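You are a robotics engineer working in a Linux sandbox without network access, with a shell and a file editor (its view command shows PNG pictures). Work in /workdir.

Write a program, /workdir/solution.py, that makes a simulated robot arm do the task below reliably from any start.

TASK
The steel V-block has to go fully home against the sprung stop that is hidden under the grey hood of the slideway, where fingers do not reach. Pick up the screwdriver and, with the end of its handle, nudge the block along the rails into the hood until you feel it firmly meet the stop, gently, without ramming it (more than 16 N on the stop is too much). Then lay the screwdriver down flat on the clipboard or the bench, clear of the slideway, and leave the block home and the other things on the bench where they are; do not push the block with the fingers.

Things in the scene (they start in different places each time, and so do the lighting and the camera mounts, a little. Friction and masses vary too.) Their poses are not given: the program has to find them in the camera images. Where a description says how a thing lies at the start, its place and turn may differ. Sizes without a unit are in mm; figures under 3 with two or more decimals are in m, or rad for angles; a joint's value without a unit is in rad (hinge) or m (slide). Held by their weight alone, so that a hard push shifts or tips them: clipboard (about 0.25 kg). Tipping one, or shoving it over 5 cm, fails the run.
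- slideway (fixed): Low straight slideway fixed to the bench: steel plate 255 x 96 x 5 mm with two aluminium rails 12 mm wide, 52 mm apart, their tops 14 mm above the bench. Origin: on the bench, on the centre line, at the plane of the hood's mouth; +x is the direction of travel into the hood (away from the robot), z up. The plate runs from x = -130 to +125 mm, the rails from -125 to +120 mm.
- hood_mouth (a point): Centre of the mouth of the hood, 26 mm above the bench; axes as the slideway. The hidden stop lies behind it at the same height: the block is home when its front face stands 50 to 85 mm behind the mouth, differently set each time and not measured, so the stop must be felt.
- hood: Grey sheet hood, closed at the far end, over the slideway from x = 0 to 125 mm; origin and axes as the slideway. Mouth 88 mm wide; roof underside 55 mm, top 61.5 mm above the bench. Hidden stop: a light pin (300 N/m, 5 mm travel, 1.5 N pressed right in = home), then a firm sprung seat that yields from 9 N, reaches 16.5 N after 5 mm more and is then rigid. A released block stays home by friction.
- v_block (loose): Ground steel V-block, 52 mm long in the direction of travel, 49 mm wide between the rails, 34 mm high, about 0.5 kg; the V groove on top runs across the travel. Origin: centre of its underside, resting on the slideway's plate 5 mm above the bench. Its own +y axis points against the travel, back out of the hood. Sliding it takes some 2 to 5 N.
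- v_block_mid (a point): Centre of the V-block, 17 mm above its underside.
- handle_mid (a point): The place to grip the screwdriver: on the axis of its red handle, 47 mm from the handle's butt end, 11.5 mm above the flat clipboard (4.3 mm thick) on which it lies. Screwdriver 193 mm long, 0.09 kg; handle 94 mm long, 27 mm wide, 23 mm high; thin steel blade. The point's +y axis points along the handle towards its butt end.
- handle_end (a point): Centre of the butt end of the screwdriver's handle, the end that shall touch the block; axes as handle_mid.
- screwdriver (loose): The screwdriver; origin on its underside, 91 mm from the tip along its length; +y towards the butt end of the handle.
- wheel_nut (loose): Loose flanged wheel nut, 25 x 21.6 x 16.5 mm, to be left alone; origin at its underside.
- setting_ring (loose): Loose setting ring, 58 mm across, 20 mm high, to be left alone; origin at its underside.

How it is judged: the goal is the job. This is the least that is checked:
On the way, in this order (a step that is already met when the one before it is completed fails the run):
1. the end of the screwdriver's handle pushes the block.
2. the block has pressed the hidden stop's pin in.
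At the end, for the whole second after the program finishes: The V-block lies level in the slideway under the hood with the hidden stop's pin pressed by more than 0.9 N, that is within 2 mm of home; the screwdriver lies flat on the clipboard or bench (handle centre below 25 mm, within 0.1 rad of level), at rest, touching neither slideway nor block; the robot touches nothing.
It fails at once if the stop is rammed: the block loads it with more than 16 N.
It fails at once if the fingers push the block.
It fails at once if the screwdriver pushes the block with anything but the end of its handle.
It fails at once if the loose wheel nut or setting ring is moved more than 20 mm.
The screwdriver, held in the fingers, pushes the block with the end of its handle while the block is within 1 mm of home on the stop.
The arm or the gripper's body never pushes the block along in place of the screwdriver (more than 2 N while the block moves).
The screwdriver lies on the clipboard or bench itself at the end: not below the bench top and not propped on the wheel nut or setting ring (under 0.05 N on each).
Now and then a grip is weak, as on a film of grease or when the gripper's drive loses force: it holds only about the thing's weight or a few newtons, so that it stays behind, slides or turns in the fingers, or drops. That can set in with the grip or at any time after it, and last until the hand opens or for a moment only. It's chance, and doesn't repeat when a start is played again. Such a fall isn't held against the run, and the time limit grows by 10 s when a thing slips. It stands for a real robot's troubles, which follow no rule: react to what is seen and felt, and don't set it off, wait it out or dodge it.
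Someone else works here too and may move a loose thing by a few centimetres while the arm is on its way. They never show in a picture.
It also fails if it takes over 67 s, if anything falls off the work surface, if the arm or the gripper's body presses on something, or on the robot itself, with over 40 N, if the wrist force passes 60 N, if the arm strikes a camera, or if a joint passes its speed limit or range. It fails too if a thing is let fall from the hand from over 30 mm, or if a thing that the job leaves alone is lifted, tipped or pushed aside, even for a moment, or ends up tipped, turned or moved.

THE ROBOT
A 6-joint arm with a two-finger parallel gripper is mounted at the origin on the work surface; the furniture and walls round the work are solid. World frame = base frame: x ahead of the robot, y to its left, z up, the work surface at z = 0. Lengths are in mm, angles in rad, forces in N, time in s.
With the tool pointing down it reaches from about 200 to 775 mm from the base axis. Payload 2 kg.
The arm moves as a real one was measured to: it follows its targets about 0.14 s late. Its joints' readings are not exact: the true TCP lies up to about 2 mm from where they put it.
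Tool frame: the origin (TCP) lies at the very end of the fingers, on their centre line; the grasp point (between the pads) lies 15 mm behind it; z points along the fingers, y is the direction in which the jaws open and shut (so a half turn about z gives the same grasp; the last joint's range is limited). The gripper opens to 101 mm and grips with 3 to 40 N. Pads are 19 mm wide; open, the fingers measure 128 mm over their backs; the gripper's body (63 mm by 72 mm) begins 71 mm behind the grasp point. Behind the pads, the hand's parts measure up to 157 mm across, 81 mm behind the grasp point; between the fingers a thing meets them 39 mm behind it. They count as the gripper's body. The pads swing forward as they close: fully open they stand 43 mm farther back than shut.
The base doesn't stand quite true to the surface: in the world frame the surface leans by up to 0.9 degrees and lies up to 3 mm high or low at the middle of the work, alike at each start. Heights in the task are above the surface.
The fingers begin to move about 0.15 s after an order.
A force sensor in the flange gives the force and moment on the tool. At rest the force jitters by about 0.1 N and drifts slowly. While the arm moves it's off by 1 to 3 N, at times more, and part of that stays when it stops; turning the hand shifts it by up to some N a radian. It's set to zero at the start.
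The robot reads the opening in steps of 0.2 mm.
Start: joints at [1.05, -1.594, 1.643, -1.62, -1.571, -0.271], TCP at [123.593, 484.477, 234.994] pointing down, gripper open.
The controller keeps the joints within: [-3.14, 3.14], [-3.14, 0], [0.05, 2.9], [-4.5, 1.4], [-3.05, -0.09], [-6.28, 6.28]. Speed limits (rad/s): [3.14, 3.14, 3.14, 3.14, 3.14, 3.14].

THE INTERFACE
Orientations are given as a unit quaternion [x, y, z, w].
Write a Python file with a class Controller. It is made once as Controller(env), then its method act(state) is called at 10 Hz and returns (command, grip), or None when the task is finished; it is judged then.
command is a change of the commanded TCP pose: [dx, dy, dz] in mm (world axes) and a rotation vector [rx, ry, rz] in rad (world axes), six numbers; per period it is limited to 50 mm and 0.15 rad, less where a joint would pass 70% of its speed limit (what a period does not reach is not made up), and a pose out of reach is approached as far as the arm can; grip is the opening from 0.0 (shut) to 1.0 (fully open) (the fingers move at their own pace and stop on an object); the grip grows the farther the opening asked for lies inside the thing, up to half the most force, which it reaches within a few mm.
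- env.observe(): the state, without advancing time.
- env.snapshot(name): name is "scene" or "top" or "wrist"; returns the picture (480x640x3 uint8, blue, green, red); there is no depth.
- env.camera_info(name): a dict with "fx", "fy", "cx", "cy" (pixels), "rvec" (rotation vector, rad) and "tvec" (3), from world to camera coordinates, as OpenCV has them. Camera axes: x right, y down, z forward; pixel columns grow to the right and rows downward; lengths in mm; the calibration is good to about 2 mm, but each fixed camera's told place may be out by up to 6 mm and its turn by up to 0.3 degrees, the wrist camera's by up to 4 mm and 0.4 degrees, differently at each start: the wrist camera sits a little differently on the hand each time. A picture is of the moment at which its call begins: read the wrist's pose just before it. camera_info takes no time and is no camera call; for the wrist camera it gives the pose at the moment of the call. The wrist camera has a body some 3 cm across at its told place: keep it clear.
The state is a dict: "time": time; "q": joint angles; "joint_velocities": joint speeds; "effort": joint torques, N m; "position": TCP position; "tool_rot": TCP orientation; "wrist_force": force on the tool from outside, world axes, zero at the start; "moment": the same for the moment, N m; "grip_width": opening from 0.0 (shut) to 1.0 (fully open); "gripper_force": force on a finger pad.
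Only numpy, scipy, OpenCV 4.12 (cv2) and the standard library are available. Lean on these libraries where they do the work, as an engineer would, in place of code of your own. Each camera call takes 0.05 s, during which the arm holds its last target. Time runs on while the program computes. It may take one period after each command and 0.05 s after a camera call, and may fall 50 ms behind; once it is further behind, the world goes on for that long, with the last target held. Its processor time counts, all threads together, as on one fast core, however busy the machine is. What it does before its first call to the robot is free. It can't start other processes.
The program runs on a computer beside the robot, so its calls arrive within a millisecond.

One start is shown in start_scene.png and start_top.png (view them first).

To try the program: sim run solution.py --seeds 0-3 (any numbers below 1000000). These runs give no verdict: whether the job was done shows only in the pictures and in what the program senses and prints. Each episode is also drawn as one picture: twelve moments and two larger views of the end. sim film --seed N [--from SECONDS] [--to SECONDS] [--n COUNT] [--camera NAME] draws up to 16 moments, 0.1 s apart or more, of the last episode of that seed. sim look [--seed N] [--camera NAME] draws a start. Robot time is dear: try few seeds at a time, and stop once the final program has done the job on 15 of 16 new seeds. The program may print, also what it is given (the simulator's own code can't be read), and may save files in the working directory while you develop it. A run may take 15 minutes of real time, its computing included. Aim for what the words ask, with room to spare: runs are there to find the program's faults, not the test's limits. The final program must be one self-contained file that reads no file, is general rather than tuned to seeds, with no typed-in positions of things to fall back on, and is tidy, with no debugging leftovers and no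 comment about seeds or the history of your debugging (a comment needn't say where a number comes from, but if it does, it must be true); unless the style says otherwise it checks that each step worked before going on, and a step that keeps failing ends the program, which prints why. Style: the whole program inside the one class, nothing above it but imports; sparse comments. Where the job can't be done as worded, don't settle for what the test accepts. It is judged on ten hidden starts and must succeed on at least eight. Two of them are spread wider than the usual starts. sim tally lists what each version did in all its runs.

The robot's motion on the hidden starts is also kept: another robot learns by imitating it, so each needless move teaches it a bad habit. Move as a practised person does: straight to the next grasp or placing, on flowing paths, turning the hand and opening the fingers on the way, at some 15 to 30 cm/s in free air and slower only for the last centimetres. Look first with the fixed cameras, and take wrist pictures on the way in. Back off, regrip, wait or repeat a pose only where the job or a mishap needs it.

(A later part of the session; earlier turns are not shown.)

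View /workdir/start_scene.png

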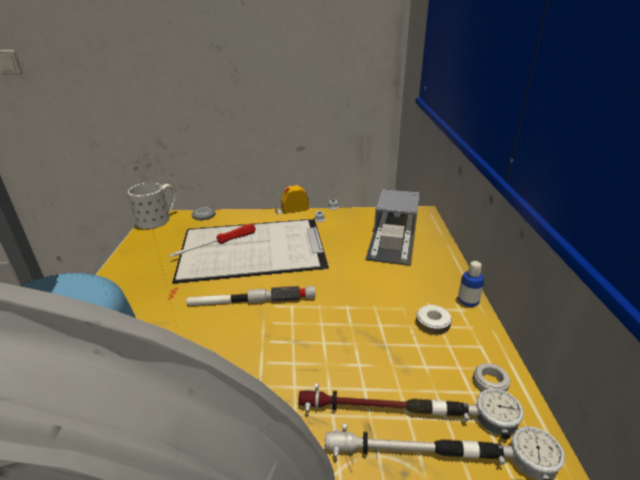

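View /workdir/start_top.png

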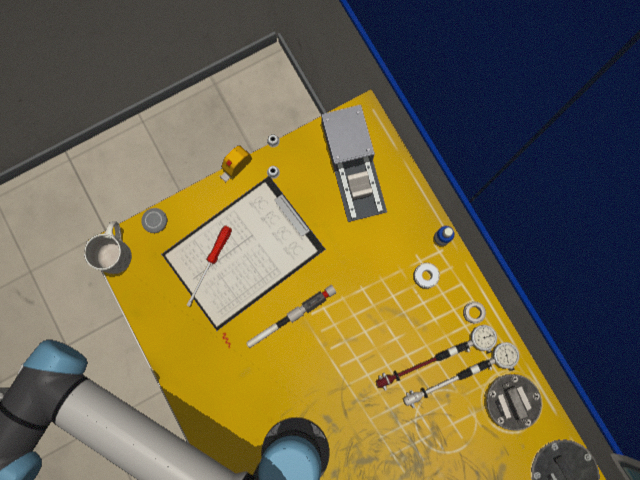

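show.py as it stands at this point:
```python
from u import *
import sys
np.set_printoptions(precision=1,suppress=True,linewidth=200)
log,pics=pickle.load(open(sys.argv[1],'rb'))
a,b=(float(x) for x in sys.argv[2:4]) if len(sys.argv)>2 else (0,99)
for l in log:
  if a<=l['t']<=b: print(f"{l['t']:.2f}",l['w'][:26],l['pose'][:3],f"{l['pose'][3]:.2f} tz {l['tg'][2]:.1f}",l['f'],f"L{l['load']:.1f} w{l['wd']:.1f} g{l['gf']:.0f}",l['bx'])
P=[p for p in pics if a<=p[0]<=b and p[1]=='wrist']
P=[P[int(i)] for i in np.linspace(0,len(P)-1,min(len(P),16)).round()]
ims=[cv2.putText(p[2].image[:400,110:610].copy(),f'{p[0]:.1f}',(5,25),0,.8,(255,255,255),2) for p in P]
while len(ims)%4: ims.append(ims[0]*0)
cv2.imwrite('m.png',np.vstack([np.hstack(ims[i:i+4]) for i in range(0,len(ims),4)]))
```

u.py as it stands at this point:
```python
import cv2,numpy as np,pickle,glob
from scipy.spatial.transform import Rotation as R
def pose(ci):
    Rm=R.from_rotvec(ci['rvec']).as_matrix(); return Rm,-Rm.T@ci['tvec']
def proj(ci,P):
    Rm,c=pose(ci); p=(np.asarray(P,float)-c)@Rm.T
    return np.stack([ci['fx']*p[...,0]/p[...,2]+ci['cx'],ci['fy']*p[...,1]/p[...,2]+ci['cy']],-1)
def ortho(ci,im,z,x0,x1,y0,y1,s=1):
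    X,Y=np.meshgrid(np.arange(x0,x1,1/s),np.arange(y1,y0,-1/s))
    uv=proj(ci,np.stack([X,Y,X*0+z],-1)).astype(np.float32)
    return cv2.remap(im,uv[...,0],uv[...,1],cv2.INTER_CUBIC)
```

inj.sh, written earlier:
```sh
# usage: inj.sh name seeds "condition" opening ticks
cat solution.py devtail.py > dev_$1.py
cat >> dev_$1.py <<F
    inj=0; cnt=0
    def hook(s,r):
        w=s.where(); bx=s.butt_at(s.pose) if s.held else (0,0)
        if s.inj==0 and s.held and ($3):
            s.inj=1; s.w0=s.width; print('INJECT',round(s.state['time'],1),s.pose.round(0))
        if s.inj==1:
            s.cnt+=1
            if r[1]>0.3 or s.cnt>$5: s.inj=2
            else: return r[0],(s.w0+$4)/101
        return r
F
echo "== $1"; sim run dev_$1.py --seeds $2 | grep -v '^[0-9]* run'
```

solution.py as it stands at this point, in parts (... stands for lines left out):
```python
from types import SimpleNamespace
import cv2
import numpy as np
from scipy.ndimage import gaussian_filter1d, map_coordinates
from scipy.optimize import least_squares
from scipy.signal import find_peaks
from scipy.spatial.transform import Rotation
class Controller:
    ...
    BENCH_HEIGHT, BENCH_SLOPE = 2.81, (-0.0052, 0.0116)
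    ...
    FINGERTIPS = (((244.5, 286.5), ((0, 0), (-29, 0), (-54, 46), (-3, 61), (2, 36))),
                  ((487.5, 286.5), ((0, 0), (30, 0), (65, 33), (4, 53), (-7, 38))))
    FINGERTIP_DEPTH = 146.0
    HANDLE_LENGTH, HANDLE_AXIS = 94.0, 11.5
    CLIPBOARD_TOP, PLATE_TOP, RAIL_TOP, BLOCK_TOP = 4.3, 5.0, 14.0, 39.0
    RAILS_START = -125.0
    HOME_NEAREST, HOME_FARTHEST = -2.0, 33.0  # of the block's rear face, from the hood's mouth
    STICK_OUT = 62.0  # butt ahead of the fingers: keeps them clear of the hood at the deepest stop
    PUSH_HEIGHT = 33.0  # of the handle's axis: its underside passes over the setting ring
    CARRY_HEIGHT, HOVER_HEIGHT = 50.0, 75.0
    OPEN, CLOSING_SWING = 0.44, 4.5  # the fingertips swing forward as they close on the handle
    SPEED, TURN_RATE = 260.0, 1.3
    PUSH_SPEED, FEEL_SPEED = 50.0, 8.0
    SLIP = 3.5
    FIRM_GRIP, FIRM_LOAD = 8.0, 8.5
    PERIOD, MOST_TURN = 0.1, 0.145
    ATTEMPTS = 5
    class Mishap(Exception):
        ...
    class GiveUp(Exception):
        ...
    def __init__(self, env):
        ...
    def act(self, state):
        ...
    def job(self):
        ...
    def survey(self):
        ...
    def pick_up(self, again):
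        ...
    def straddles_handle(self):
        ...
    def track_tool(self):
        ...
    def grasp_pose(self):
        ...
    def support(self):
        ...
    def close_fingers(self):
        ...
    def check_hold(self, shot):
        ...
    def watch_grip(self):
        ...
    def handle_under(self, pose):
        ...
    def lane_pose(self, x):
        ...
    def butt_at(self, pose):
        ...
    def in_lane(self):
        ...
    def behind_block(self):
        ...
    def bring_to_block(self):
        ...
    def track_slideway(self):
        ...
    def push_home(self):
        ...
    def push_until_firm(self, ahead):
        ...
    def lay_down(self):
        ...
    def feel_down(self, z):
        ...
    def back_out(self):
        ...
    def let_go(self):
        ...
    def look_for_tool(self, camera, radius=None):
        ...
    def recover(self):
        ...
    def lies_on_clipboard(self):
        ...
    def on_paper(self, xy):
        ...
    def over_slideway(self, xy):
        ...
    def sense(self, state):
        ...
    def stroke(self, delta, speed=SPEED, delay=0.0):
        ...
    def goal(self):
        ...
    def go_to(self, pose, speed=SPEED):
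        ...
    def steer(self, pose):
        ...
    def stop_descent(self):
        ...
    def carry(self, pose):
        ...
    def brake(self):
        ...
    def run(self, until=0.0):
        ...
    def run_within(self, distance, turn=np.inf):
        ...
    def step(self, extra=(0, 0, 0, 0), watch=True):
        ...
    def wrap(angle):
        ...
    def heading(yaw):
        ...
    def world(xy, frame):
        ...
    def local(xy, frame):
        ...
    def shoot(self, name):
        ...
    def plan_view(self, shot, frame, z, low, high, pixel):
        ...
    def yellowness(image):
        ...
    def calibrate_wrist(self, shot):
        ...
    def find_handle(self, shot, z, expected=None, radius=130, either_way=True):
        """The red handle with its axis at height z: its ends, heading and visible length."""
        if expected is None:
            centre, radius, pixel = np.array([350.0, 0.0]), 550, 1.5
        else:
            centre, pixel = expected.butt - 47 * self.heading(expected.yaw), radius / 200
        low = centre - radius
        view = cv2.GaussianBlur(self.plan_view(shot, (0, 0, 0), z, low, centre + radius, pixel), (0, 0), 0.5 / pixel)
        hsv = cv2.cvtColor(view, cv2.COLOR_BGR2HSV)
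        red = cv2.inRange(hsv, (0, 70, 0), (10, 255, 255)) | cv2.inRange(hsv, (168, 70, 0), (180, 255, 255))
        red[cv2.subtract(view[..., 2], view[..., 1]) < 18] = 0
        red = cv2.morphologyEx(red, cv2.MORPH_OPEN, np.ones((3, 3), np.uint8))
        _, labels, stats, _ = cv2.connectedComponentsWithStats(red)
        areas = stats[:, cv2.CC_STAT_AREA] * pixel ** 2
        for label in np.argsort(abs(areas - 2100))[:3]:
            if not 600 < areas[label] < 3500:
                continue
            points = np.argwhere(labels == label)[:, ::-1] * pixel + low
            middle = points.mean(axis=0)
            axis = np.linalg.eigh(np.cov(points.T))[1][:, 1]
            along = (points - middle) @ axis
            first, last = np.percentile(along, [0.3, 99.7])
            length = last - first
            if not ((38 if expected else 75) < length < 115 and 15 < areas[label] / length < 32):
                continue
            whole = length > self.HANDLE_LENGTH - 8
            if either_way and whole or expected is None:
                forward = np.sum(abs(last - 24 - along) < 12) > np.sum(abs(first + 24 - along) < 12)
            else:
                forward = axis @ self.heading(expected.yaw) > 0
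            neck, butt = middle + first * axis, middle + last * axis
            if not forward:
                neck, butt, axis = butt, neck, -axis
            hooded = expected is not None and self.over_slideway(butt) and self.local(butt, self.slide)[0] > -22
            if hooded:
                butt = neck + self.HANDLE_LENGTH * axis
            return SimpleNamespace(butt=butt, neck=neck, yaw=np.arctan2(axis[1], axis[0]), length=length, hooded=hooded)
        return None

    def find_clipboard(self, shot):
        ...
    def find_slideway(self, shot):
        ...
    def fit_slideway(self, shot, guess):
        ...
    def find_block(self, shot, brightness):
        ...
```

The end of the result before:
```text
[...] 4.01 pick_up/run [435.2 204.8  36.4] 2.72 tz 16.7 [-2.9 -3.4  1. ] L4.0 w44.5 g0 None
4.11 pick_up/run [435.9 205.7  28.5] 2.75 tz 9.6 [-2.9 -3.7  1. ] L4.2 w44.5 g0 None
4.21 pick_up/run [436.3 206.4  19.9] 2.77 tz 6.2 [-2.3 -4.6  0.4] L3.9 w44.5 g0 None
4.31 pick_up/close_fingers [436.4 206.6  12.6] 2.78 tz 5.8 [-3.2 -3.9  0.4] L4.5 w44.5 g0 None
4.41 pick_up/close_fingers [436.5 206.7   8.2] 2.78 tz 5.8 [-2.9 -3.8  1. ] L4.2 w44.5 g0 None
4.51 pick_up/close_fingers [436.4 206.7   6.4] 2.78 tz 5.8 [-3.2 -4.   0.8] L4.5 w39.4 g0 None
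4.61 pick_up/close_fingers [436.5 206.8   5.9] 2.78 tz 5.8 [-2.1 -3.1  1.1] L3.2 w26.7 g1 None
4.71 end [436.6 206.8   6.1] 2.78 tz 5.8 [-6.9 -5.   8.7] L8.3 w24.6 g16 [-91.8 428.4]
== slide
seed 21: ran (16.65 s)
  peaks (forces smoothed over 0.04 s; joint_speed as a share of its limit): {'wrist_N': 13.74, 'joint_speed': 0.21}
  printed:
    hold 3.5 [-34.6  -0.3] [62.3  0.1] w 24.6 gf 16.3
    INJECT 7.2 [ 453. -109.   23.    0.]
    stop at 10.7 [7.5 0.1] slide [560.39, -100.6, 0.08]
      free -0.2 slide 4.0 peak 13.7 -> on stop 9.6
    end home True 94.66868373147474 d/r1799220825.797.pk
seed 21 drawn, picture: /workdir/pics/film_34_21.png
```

```bash
cd /workdir; rm d/r*; bash inj.sh slide 22 "'push' in w and bx[0]>-50" 0.75 200; bash inj.sh back 23 "'lay' in w and s.home and s.pose[1]>-60" 3 3; f=$(ls d/r* | head -1); python3 show.py $f 7 14 | awk 'NR%2' | cut -c1-125
```

```text
== slide
seed 22: ran (27.35 s)
  peaks (forces smoothed over 0.04 s; joint_speed as a share of its limit): {'wrist_N': 14.86, 'joint_speed': 0.47}
  printed:
    hold 3.6 [-34.6  -0.2] [61.9  0.1] w 24.6 gf 16.4
    INJECT 8.2 [ 466. -202.   23.    0.]
    8.7 s: the grip has gone weak
    hold 14.6 [-34.9  -0.1] [61.9  0.2] w 24.4 gf 16.7
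    stop at 21.1 [11.4 -0.1] slide [568.19, -165.0, 0.34]
      free 1.2 slide 4.4 peak 14.8 -> on stop 10.3
    end home True 94.96208473656132 d/r1799220892.077.pk
seed 22 drawn, picture: /workdir/pics/film_35_22.png
== back
seed 23: ran (26.7 s)
  peaks (forces smoothed over 0.04 s; joint_speed as a share of its limit): {'wrist_N': 13.74, 'joint_speed': 0.54}
  printed:
    hold 4.2 [-34.6  -0.4] [62.3  0.2] w 24.4 gf 16.7
    stop at 13.6 [19.2 -0.1] slide [598.53, -107.14, 0.41]
      free 2.5 slide 5.7 peak 16.6 -> on stop 10.9
    INJECT 15.4 [493. -40.  50.   0.]
    16.1 s: the screwdriver left the hand
    hold 22.1 [-34.   -0.3] [62.6  0.5] w 24.4 gf 16.7
    end home True 95.44696237374414 d/r1799220978.898.pk
seed 23 drawn, picture: /workdir/pics/film_36_23.png
7.00 bring_to_block/run [ 431.3 -215.4   55.6] 0.35 tz 33.0 [-0.1  0.8 -0.1] L-0.2 w24.4 g18 [-83.8  -0.5]
7.20 push_home/push_home/push_u [ 432.1 -214.6   36.5] 0.35 tz 23.4 [-0.7  0.8 -0.6] L0.3 w24.4 g18 [-82.9  -0. ]
7.40 push_home/push_home/push_u [ 438.5 -212.1   24.1] 0.35 tz 23.0 [-0.7  1.  -1.4] L0.3 w24.4 g18 [-76.    0.1]
7.65 push_home/push_home/push_u [ 447.8 -208.8   23. ] 0.35 tz 23.0 [-0.9  1.6 -0.5] L0.3 w24.4 g18 [-66.1   0. ]
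7.90 push_home/push_home/push_u [ 456.8 -205.6   22.9] 0.35 tz 23.0 [-4.4  0.2  0.3] L4.1 w24.4 g18 [-56.6  -0. ]
8.15 push_home/push_home/push_u [ 466.2 -202.2   22.8] 0.35 tz 23.0 [-4.4 -0.4  0.2] L4.2 w24.4 g18 [-46.6  -0. ]
8.40 push_home/push_home/push_u [ 475.6 -198.8   22.8] 0.35 tz 23.0 [-4.6  0.2 -1. ] L4.2 w25.3 g6 [-36.6  -0. ]
8.65 recover/lay_down/back_out [ 485.  -195.4   22.8] 0.35 tz 23.0 [-4.5 -0.6 -0. ] L4.5 w25.3 g5 [-26.6  -0. ]
8.90 recover/lay_down/back_out [ 487.9 -194.3   22.8] 0.35 tz 23.0 [-2.1  0.1 -0.1] L2.0 w25.3 g5 [-23.5  -0. ]
9.10 recover/lay_down/run_withi [ 480.3 -197.1   23. ] 0.35 tz 26.7 [ 0.4  1.1 -0.5] L-0.7 w25.3 g5 [-31.6   0. ]
9.30 recover/lay_down/run_withi [ 467.  -200.7   26.2] 0.35 tz 39.9 [ 0.2  0.9 -1.9] L-0.5 w25.3 g5 [-45.3   1.1]
9.50 recover/lay_down/run_withi [ 460.7 -187.6   37.7] 0.35 tz 49.6 [ 1.   0.4 -0.6] L-1.1 w25.3 g5 [-46.8  15.5]
9.70 recover/lay_down/run_withi [ 459.  -147.4   47.8] 0.35 tz 50.0 [-0.3  0.8  0.1] L-0.0 w25.3 g5 [-34.6  53.9]
9.90 recover/lay_down/run_withi [457.3 -96.8  49.9] 0.35 tz 50.0 [-0.5  1.1 -0.3] L0.1 w25.3 g5 [-19.  102.1]
10.10 recover/lay_down/run_withi [455.4 -45.3  50. ] 0.35 tz 50.0 [ 1.   0.8 -0.4] L-1.2 w25.3 g5 [ -3.1 151.1]
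10.30 recover/lay_down/run_withi [453.6   6.2  50. ] 0.35 tz 50.0 [ 0.1 -0.3 -0.2] L0.0 w25.3 g5 [ 12.8 200.2]
10.50 recover/lay_down/run_withi [451.7  57.6  50. ] 0.35 tz 50.0 [ 0.7  1.5 -0.9] L-1.2 w25.3 g5 [ 28.6 249.1]
10.70 recover/lay_down/feel_down [449.9 103.6  49.9] 0.35 tz 48.2 [-0.   1.6 -1. ] L-0.5 w25.3 g5 [ 42.6 293. ]
10.90 recover/lay_down/feel_down [448.8 126.9  48.4] 0.35 tz 39.7 [-1.3  0.8 -0.2] L1.0 w25.3 g5 [ 49.5 315.2]
11.10 recover/lay_down/feel_down [448.5 130.8  41. ] 0.35 tz 29.1 [-0.7  1.9  0.3] L-0.0 w25.3 g5 [ 50.6 319. ]
11.30 recover/lay_down/feel_down [448.6 131.   30.9] 0.35 tz 20.6 [-0.3  1.3 -0.1] L-0.2 w25.3 g5 [ 50.7 319.2]
11.50 recover/lay_down/feel_down [448.5 131.   22.2] 0.35 tz 18.2 [-0.2  1.1 -1. ] L-0.2 w25.3 g5 [ 50.7 319.2]
11.70 recover/lay_down/feel_down [448.5 131.   18.6] 0.35 tz 16.9 [-0.2  0.4 -0.4] L0.1 w25.3 g5 [ 50.7 319.2]
11.90 recover/lay_down/feel_down [448.5 131.   17. ] 0.35 tz 15.6 [-0.8  0.4 -0. ] L0.6 w25.3 g5 [ 50.7 319.2]
12.10 recover/lay_down/feel_down [448.5 131.   15.7] 0.35 tz 14.3 [-1.   0.4 -0.2] L0.8 w25.3 g5 [ 50.7 319.2]
12.30 recover/lay_down/feel_down [448.5 131.   14.4] 0.35 tz 13.0 [-0.5  0.8 -0.5] L0.2 w25.3 g5 [ 50.7 319.2]
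12.50 recover/lay_down/feel_down [448.5 131.   13.1] 0.35 tz 11.7 [-0.9  0.5 -0.2] L0.7 w25.3 g5 [ 50.7 319.2]
12.70 recover/lay_down/feel_down [448.5 131.   11.8] 0.35 tz 10.4 [-0.3  0.5 -0.3] L0.2 w25.3 g5 [ 50.7 319.2]
12.90 recover/lay_down/feel_down [448.5 131.   10.5] 0.35 tz 9.1 [-0.7  1.3 -0.1] L0.2 w25.3 g5 [ 50.7 319.2]
13.10 recover/lay_down/feel_down [448.5 131.    9.2] 0.35 tz 7.8 [-0.8  1.2 -0.4] L0.3 w25.3 g5 [ 50.7 319.2]
13.30 recover/lay_down/feel_down [448.5 131.    7.9] 0.35 tz 6.5 [-0.4  1.5  0.4] L-0.1 w25.3 g5 [ 50.7 319.2]
13.50 recover/lay_down/let_go [448.5 131.    6.6] 0.35 tz 5.8 [-0.2  1.3 -0.8] L-0.3 w25.3 g5 None
13.70 recover/lay_down/let_go [448.6 131.    5.9] 0.35 tz 5.8 [-0.8  1.1  0.8] L0.3 w30.3 g0 None
14.00 pick_up/run [448.6 131.    5.8] 0.35 tz 5.8 [-1.1  1.1  0.8] L0.6 w44.5 g0 None
```

```bash
cd /workdir; python3 -m pyflakes solution.py 2>/dev/null; awk 'length>120' solution.py; sim run solution.py --seeds 300-307
```

```text
seed 300: ran (26.25 s, 0.1 s of it while the program computed)
  peaks (forces smoothed over 0.04 s; joint_speed as a share of its limit): {'wrist_N': 12.69, 'joint_speed': 0.35}
  printed:
    4.0 s: the grip has gone weak
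    4.3 s: the screwdriver left the hand
seed 301: ran (16.16 s, 0.21 s of it while the program computed)
  peaks (forces smoothed over 0.04 s; joint_speed as a share of its limit): {'wrist_N': 14.06, 'joint_speed': 0.43}
seed 302: ran (23.77 s, 0.17 s of it while the program computed)
  peaks (forces smoothed over 0.04 s; joint_speed as a share of its limit): {'wrist_N': 15.81, 'joint_speed': 0.44}
  printed:
    4.2 s: the grip has gone weak
seed 303: ran (20.45 s, 0.05 s of it while the program computed)
  peaks (forces smoothed over 0.04 s; joint_speed as a share of its limit): {'wrist_N': 15.31, 'joint_speed': 0.58}
seed 304: ran (24.62 s, 0.23 s of it while the program computed)
  peaks (forces smoothed over 0.04 s; joint_speed as a share of its limit): {'wrist_N': 13.92, 'joint_speed': 0.21}
  printed:
    4.0 s: the grip has gone weak
seed 305: ran (20.5 s, 0.05 s of it while the program computed)
  peaks (forces smoothed over 0.04 s; joint_speed as a share of its limit): {'wrist_N': 15.25, 'joint_speed': 0.52}
seed 306: ran (16.17 s, 0.07 s of it while the program computed)
  peaks (forces smoothed over 0.04 s; joint_speed as a share of its limit): {'wrist_N': 14.86, 'joint_speed': 0.5}
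seed 307: ran (25.48 s, 0.08 s of it while the program computed)
  peaks (forces smoothed over 0.04 s; joint_speed as a share of its limit): {'wrist_N': 14.62, 'joint_speed': 0.44}
seed 300 drawn, picture: /workdir/pics/film_44_300.png
seed 301 drawn, picture: /workdir/pics/film_44_301.png
seed 302 drawn, picture: /workdir/pics/film_44_302.png
seed 303 drawn, picture: /workdir/pics/film_44_303.png
seed 304 drawn, picture: /workdir/pics/film_44_304.png
seed 305 drawn, picture: /workdir/pics/film_44_305.png
seed 306 drawn, picture: /workdir/pics/film_44_306.png
seed 307 drawn, picture: /workdir/pics/film_44_307.png
8 run
```

```bash
cd /workdir; sim film --seed 300 --from 3.2 --to 5 --n 12 --camera wrist;  sim film --seed 302 --from 3.4 --to 6 --n 12 --camera wrist; rm d/r*; cat solution.py devtail.py > dev.py; sim run dev.py --seeds 300,304,307 | grep -v drawn
```

```text
picture: /workdir/pics/part_3_300.png
picture: /workdir/pics/part_4_302.png
seed 300: ran (19.45 s)
  peaks (forces smoothed over 0.04 s; joint_speed as a share of its limit): {'wrist_N': 12.61, 'joint_speed': 0.35}
  printed:
    hold 3.5 [-35.4  -1.2] [62.3 -0.2] w 24.4 gf 16.8
    stop at 13.0 [15.8 -0.1] slide [673.12, -154.43, 0.3]
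      free 1.8 slide 5.1 peak 13.7 -> on stop 8.6
    end home True 94.85759714108508 d/r1799221300.612.pk
seed 304: ran (20.9 s)
  peaks (forces smoothed over 0.04 s; joint_speed as a share of its limit): {'wrist_N': 13.33, 'joint_speed': 0.21}
  printed:
    hold 3.6 [-33.6  -0.3] [62.3  0.1] w 24.4 gf 16.7
    stop at 14.1 [27.5  0.1] slide [500.64, -158.92, 0.15]
      free 0.6 slide 5.9 peak 14.6 -> on stop 8.7
    end home True 94.9301842412664 d/r1799221300.398.pk
seed 307: ran (19.6 s)
  peaks (forces smoothed over 0.04 s; joint_speed as a share of its limit): {'wrist_N': 32.62, 'joint_speed': 0.44}
  printed:
    hold 3.5 [-34.4  -0.9] [61.9  0.8] w 24.4 gf 16.8
    stop at 12.9 [13.6  0.1] slide [497.67, -220.81, 0.17]
      free 0.1 slide 3.6 peak 13.8 -> on stop 10.2
    end home True 95.16287452440397 d/r1799221300.391.pk
3 run
```

View /workdir/pics/part_3_300.png

View /workdir/pics/film_44_307.png

```bash
cd /workdir; python3 show.py d/r1799221300.391.pk 2.5 4.3 | cut -c1-125; python3 show.py d/r1799221300.391.pk 12.5 20 | cut -c1-125 | sed -n '1,12p;36,70p'; python3 show.py d/r1799221300.612.pk 12.2 13.8 | cut -c1-125;  python3 show.py d/r1799221300.391.pk >/dev/null
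```

View /workdir/m.png

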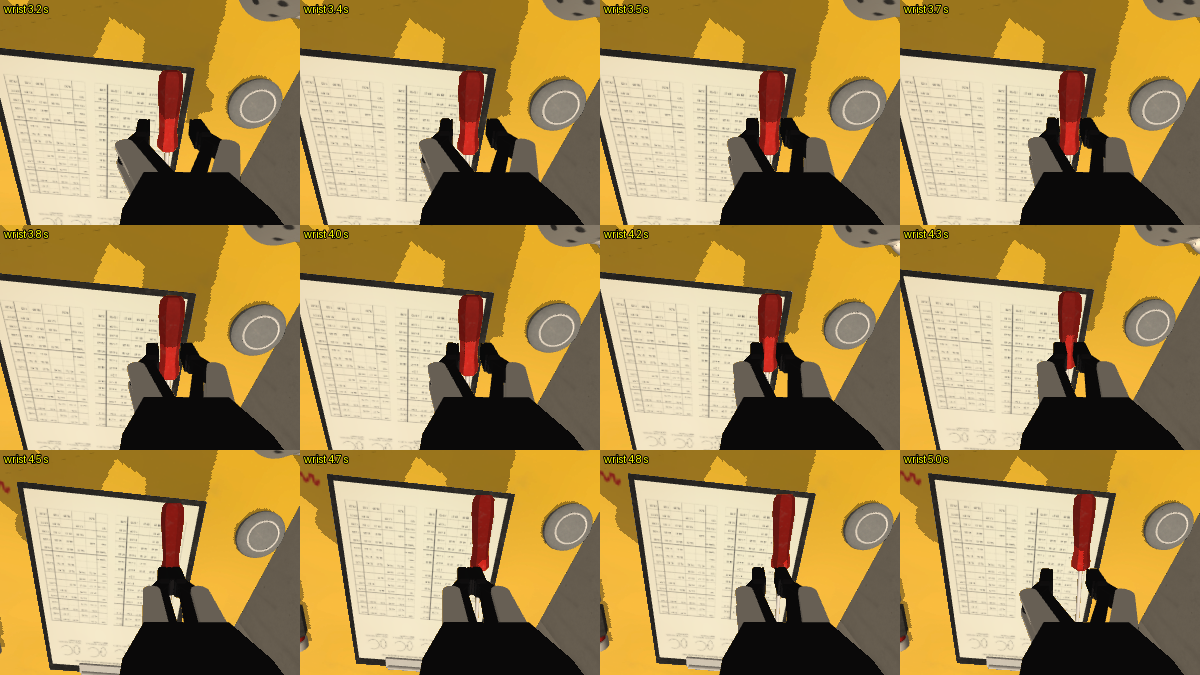

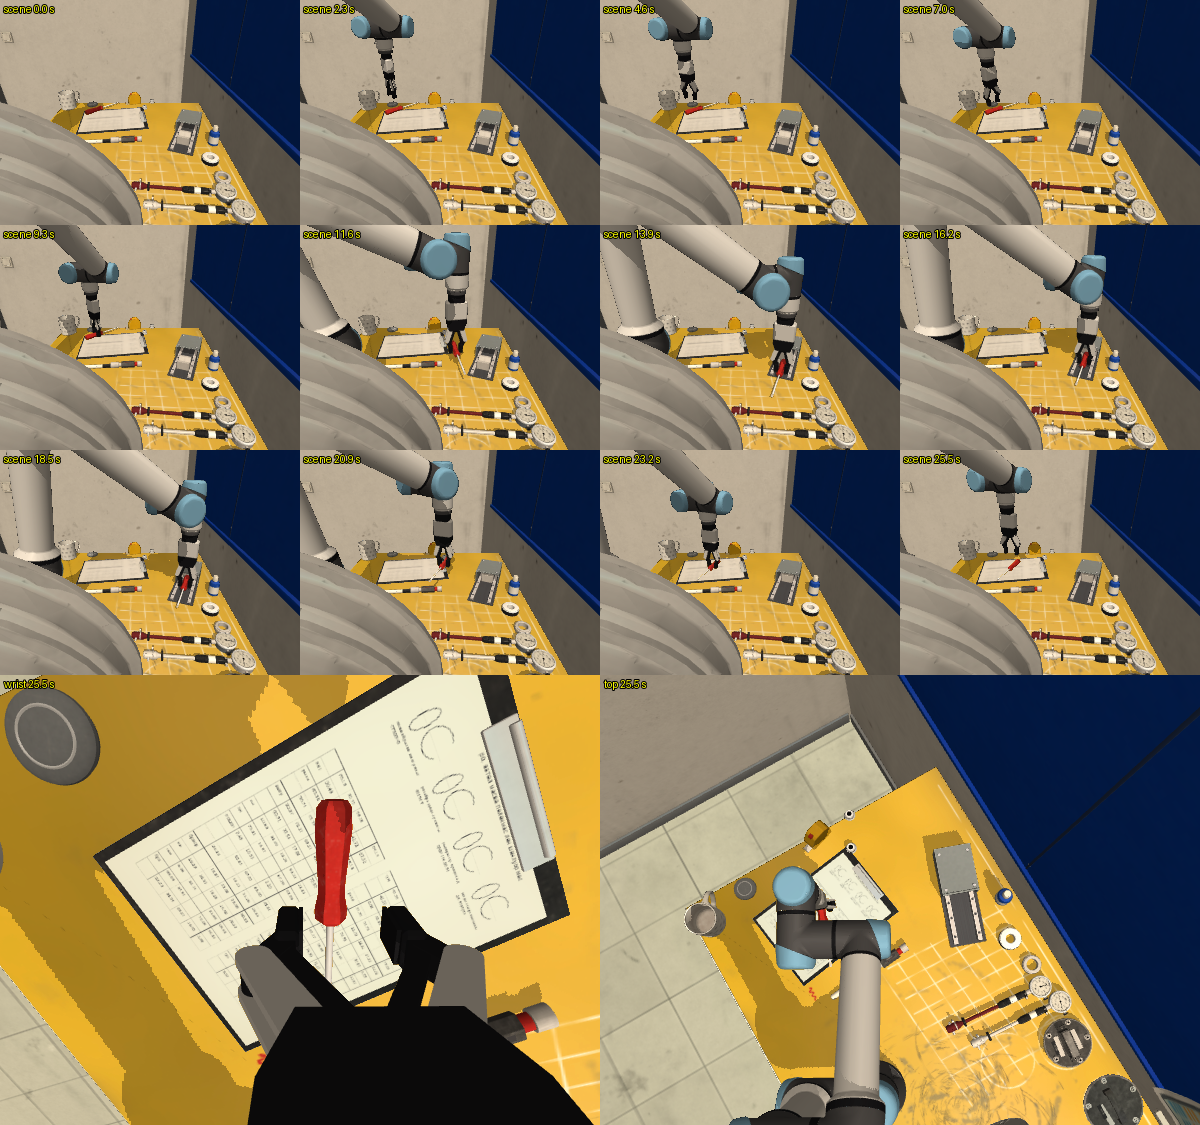

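```text
2.55 pick_up/run [469.6 264.6  54. ] 2.84 tz 35.2 [-2.3 -2.3 -0.1] L2.7 w44.5 g0 None
2.70 pick_up/run [469.3 264.2  46.7] 2.84 tz 24.7 [-1.9 -3.   0.8] L2.4 w44.5 g0 None
2.80 pick_up/run [469.6 264.   38.1] 2.84 tz 15.2 [-1.9 -1.5  0.4] L2.1 w44.5 g0 None
2.90 pick_up/run [470.  263.3  28.2] 2.84 tz 8.9 [-2.1 -2.4  0.2] L2.5 w44.5 g0 None
3.00 pick_up/run [470.2 262.8  18.9] 2.83 tz 6.1 [-2.5 -1.6 -0.7] L2.7 w44.5 g0 None
3.10 pick_up/close_fingers [470.3 262.7  11.9] 2.83 tz 5.8 [-2.2 -2.2 -0.5] L2.5 w44.5 g0 None
3.20 pick_up/close_fingers [470.2 262.6   7.8] 2.83 tz 5.8 [-2.6 -1.8 -0.6] L2.8 w44.5 g0 None
3.30 pick_up/close_fingers [470.3 262.6   6.3] 2.83 tz 5.8 [-2.5 -2.4  0.4] L2.9 w39.4 g0 None
3.40 pick_up/close_fingers [470.3 262.6   5.9] 2.83 tz 5.8 [-2.9 -2.3  0.2] L3.2 w26.7 g0 None
3.50 bring_to_block [470.4 262.7   6.1] 2.83 tz 6.3 [-5.7 -2.8  6. ] L6.1 w24.4 g17 [ -3.9 500.8]
3.65 bring_to_block [470.4 262.7   6.1] 2.83 tz 10.0 [-5.2 -2.6  4.4] L5.6 w24.4 g17 [ -3.9 500.8]
3.75 bring_to_block [470.3 262.6   6.6] 2.83 tz 18.6 [-2.7 -1.8 -1.8] L3.0 w24.4 g18 [ -4.  500.7]
3.85 bring_to_block [470.1 262.6   9.6] 2.83 tz 30.9 [-2.1 -1.  -1.8] L2.2 w24.4 g18 [ -4.2 500.6]
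3.95 bring_to_block [470.1 262.5  16.6] 2.83 tz 43.9 [-2.8 -2.3 -1. ] L3.2 w23.2 g23 [ -4.2 500.6]
4.05 bring_to_block/run_within [469.7 260.2  33.2] 2.82 tz 56.8 [-3.2 -1.6 -0.2] L3.4 w23.2 g23 [ -4.6 499.1]
4.20 bring_to_block/run_within [468.8 256.6  42.5] 2.80 tz 69.1 [-3.1 -1.4 -2.2] L3.3 w23.2 g23 [ -5.5 496.8]
4.30 bring_to_block/run_within [466.3 247.1  53. ] 2.75 tz 77.7 [-2.5  0.1 -1.2] L2.4 w23.2 g23 [ -8.1 490.5]
12.60 push_home/push_home/push_u [ 448.5 -229.9   22.8] 0.17 tz 23.0 [-4.2 -2.1 -0.4] L4.5 w23.2 g23 [12.  0.]
12.70 push_home/push_home/push_u [ 449.2 -229.8   22.7] 0.17 tz 23.0 [-4.2 -1.7 -0.5] L4.5 w23.2 g23 [12.6  0.1]
12.80 push_home/push_home/push_u [ 449.8 -229.7   22.7] 0.17 tz 23.0 [-7.  -2.4 -0.5] L7.3 w23.2 g23 [13.2  0.1]
12.90 push_home/push_home [ 450.2 -229.5   22.4] 0.17 tz 23.0 [-12.4  -2.6   0.2] L12.6 w23.2 g23 [13.6  0.1]
13.05 push_home/push_home [ 450.5 -229.4   22.3] 0.17 tz 23.0 [-13.6  -2.3  -0.1] L13.8 w23.2 g23 [14.   0.2]
13.15 push_home/push_home [ 450.5 -229.4   22.3] 0.17 tz 23.0 [-13.5  -2.    0.1] L13.7 w23.2 g23 [14.   0.2]
13.25 push_home/push_home [ 450.4 -229.5   22.4] 0.17 tz 23.0 [-11.   -1.7  -0.3] L11.1 w23.2 g23 [13.8  0.1]
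13.35 push_home/push_home [ 450.  -229.6   22.5] 0.17 tz 23.0 [-6.1 -1.2 -0.4] L6.2 w23.2 g23 [13.5  0.1]
13.45 push_home/push_home [ 449.4 -229.7   22.8] 0.17 tz 23.0 [ 0.  -0.4 -1.2] L0.1 w23.2 g23 [12.8  0.1]
13.55 lay_down/back_out [ 447.9 -230.    22.9] 0.17 tz 23.0 [ 1.3 -0.7 -1.7] L-1.2 w23.2 g23 [11.3  0. ]
13.65 lay_down/back_out [ 445.7 -230.4   22.9] 0.17 tz 23.0 [ 1.4 -0.9 -1.4] L-1.3 w23.2 g23 [9.  0.1]
13.75 lay_down/back_out [ 444.  -230.7   22.9] 0.17 tz 23.0 [ 1.9 -1.3 -1. ] L-1.6 w23.2 g23 [7.4 0. ]
16.20 lay_down/feel_down [452.5 137.3  72.2] 0.17 tz 56.9 [ 1.7 -1.3 -0.7] L-1.4 w23.2 g23 [ 77.8 361.4]
16.30 lay_down/feel_down [452.8 140.1  67.1] 0.17 tz 47.1 [ 1.4 -1.  -0.6] L-1.2 w23.2 g23 [ 78.5 364.1]
16.40 lay_down/feel_down [452.9 140.9  59.4] 0.17 tz 37.4 [ 1.4 -0.9 -0.8] L-1.3 w23.2 g23 [ 78.7 364.8]
16.50 lay_down/feel_down [452.9 141.1  50.2] 0.17 tz 27.6 [ 1.5 -0.3 -0. ] L-1.4 w23.2 g23 [ 78.8 365. ]
16.60 lay_down/feel_down [452.9 141.1  40.6] 0.17 tz 18.6 [ 1.4 -0.3 -1.1] L-1.4 w23.2 g23 [ 78.8 365. ]
16.70 lay_down/feel_down [452.9 141.1  30.9] 0.17 tz 12.5 [ 1.3 -1.2 -0.5] L-1.0 w23.2 g23 [ 78.8 365. ]
16.80 lay_down/feel_down [452.8 141.1  22. ] 0.17 tz 9.8 [ 1.3 -0.9 -0.6] L-1.1 w23.2 g23 [ 78.7 365. ]
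16.90 lay_down/feel_down [452.7 141.1  15.2] 0.17 tz 8.9 [ 1.2 -1.  -1.3] L-1.0 w23.2 g23 [ 78.6 365.1]
17.00 lay_down/feel_down [452.7 141.1  11.4] 0.17 tz 8.2 [-1.6 -0.5  3.2] L1.6 w23.2 g23 [ 78.6 365.1]
17.10 lay_down/feel_down [452.6 141.1   9.8] 0.17 tz 9.8 [-12.2  -2.9  25. ] L12.5 w23.2 g25 [ 78.5 365.1]
17.20 lay_down/let_go [452.8 141.1   9.6] 0.17 tz 9.8 [-14.5  -2.5  29. ] L14.8 w23.2 g25 None
17.30 lay_down/let_go [452.7 141.1   9.9] 0.17 tz 9.8 [-7.9 -2.6 14.2] L8.2 w23.2 g23 None
17.40 lay_down/let_go/run [452.9 141.1   9.9] 0.17 tz 10.5 [ 1.1 -1.6  0.6] L-0.8 w28.2 g0 None
17.50 lay_down/let_go/run [452.8 141.1   9.9] 0.17 tz 15.9 [ 0.9 -1.6  0.6] L-0.6 w41.0 g0 None
17.60 lay_down/let_go/run [452.8 141.1  10.9] 0.17 tz 27.5 [ 0.9 -1.8 -0.3] L-0.6 w44.5 g0 None
17.70 lay_down/let_go/run [452.7 141.1  15.3] 0.17 tz 42.4 [ 0.8 -0.5 -1.2] L-0.7 w44.5 g0 None
17.80 lay_down/let_go/run [452.8 141.1  24.7] 0.17 tz 57.3 [ 1.  -1.3 -0.9] L-0.7 w44.5 g0 None
17.90 lay_down/let_go/run [452.9 141.1  37.8] 0.17 tz 68.9 [ 0.5  0.2 -2. ] L-0.5 w44.5 g0 None
18.00 lay_down/let_go/run [453.1 141.1  51.9] 0.17 tz 74.3 [ 1.2 -1.1 -0.3] L-1.0 w44.5 g0 None
18.10 lay_down/let_go/run [453.2 141.1  63.9] 0.17 tz 75.0 [ 1.6 -2.1  0. ] L-1.2 w44.5 g0 None
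18.20 end [453.1 141.1  73. ] 0.17 tz 75.0 [ 1.4 -1.1 -0.5] L-1.2 w44.5 g0 None
12.20 push_home/push_home/push_u [ 623.6 -169.3   22.8] 0.30 tz 23.0 [-5.7 -1.7  0.4] L5.9 w24.4 g18 [10.6 -0. ]
12.30 push_home/push_home/push_u [ 624.2 -169.1   22.8] 0.30 tz 23.0 [-6.1 -2.1  0.1] L6.4 w24.4 g18 [11.3 -0. ]
12.40 push_home/push_home/push_u [ 624.9 -168.9   22.8] 0.30 tz 23.0 [-6.2 -2.5 -0. ] L6.6 w24.4 g18 [12. -0.]
12.50 push_home/push_home/push_u [ 626.  -168.6   22.7] 0.30 tz 23.0 [-6.  -2.1  0. ] L6.3 w24.4 g18 [13.1 -0. ]
12.65 push_home/push_home/push_u [ 626.6 -168.4   22.8] 0.30 tz 23.0 [-6.3 -1.5  0.3] L6.4 w24.4 g18 [13.7 -0. ]
12.75 push_home/push_home/push_u [ 627.2 -168.3   22.7] 0.29 tz 23.0 [-6.5 -1.9  0.4] L6.8 w24.4 g18 [14.4 -0.1]
12.85 push_home/push_home/push_u [ 627.9 -168.1   22.7] 0.29 tz 23.0 [-7.1 -2.   0.3] L7.4 w24.4 g18 [15.1 -0. ]
12.95 push_home/push_home [ 628.5 -167.9   22.5] 0.29 tz 23.0 [-12.   -3.    0.8] L12.3 w24.4 g18 [15.8 -0.1]
13.10 push_home/push_home [ 628.7 -167.9   22.4] 0.29 tz 23.0 [-13.2  -3.7   1.1] L13.7 w24.4 g18 [15.9 -0.1]
13.20 push_home/push_home [ 628.7 -167.9   22.4] 0.29 tz 23.0 [-13.3  -3.4   0.8] L13.7 w24.4 g18 [15.9 -0.1]
13.30 push_home/push_home [ 628.5 -167.9   22.5] 0.29 tz 23.0 [-10.8  -3.2   1. ] L11.3 w24.4 g18 [15.8 -0.2]
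13.40 push_home/push_home [ 628.3 -168.    22.7] 0.29 tz 23.0 [-5.8 -1.5  0.6] L6.0 w24.4 g18 [15.5 -0.1]
13.50 push_home/push_home [ 627.7 -168.1   22.9] 0.30 tz 23.0 [-1.9  0.  -0.6] L1.8 w24.4 g18 [14.9  0. ]
13.60 lay_down/back_out [ 625.9 -168.5   22.9] 0.30 tz 23.0 [-1.1  0.4 -1.2] L0.9 w24.4 g18 [13.1  0.1]
13.70 lay_down/back_out [ 623.8 -169.2   23. ] 0.30 tz 23.0 [-0.9 -0.  -1.1] L0.9 w24.4 g18 [10.8  0. ]
13.80 lay_down/back_out [ 622.1 -169.7   22.9] 0.30 tz 23.0 [-0.8  0.2 -1.3] L0.7 w24.4 g18 [9.  0.1]
```

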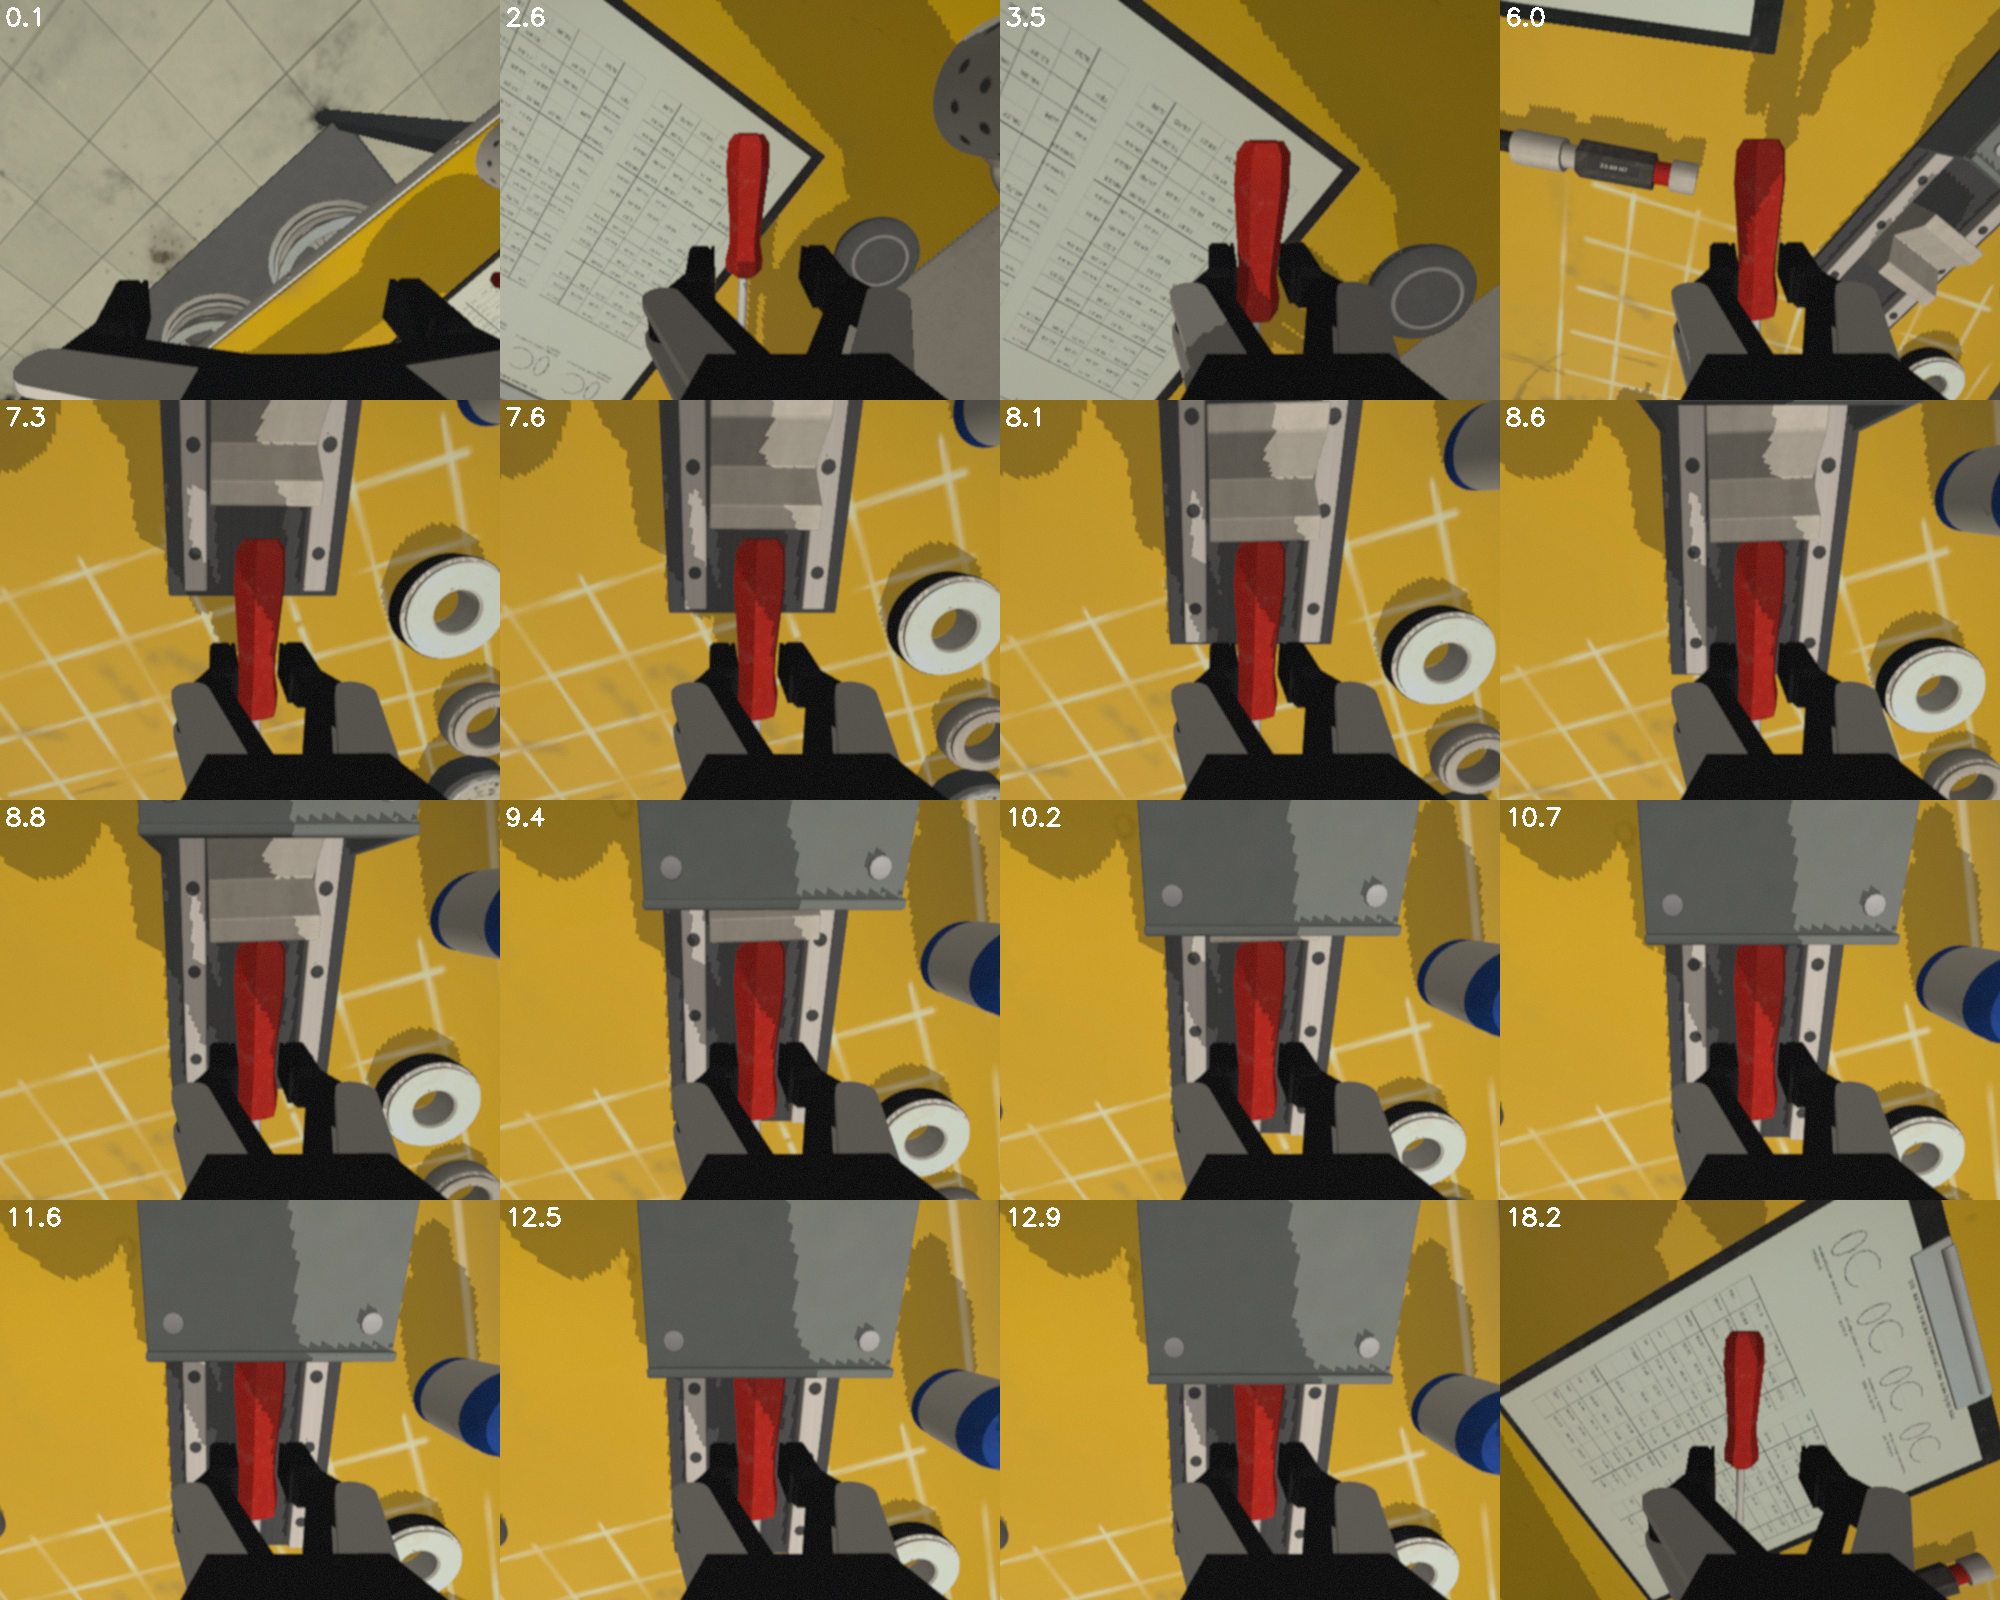

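```bash
cd /workdir; cat > off6.py <<'E'
from u import *
np.set_printoptions(precision=1,suppress=True,linewidth=200)
src=open('solution.py').read().replace("            if either_way and whole or","            print('   L %.0f'%length,np.sum(abs(last - 24 - along) < 12)/np.sum(abs(first + 24 - along) < 12),axis)\n            if either_way and whole or")
ns={}; exec(src,ns); o=[]
for f in sorted(glob.glob('d/r*')):
    log,pics=pickle.load(open(f,'rb')); c=ns['Controller'](None); c.slide=np.zeros(3); print(f)
    t=c.find_handle(pics[1][2],15.8)
    for p in pics[2:5]:
        c.find_handle(p[2],15.8,t); o.append(p[2].image[:400,60:660])
cv2.imwrite('m.png',np.vstack([np.hstack(o[i:i+3]) for i in (0,3,6)]))
E
python3 off6.py
```

View /workdir/m.png

```text
d/r1799221300.391.pk
   L 91 1.1545454545454545 [-1.   0.3]
   L 98 1.0016583747927033 [-1.   0.3]
   L 95 1.160031847133758 [-1.   0.3]
   L 97 1.1887713588283157 [-1.   0.3]
d/r1799221300.398.pk
   L 93 0.8778625954198473 [-0.9 -0.5]
   L 94 0.8416107382550335 [-0.9 -0.5]
   L 95 0.8440243079000675 [-0.9 -0.5]
   L 96 0.8507061197041023 [-0.9 -0.5]
d/r1799221300.612.pk
   L 93 1.1497797356828194 [-0.7  0.7]
   L 98 1.1035795887281037 [-0.7  0.7]
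   L 96 1.1060015588464536 [-0.7  0.7]
   L 98 1.097378277153558 [-0.7  0.7]
```

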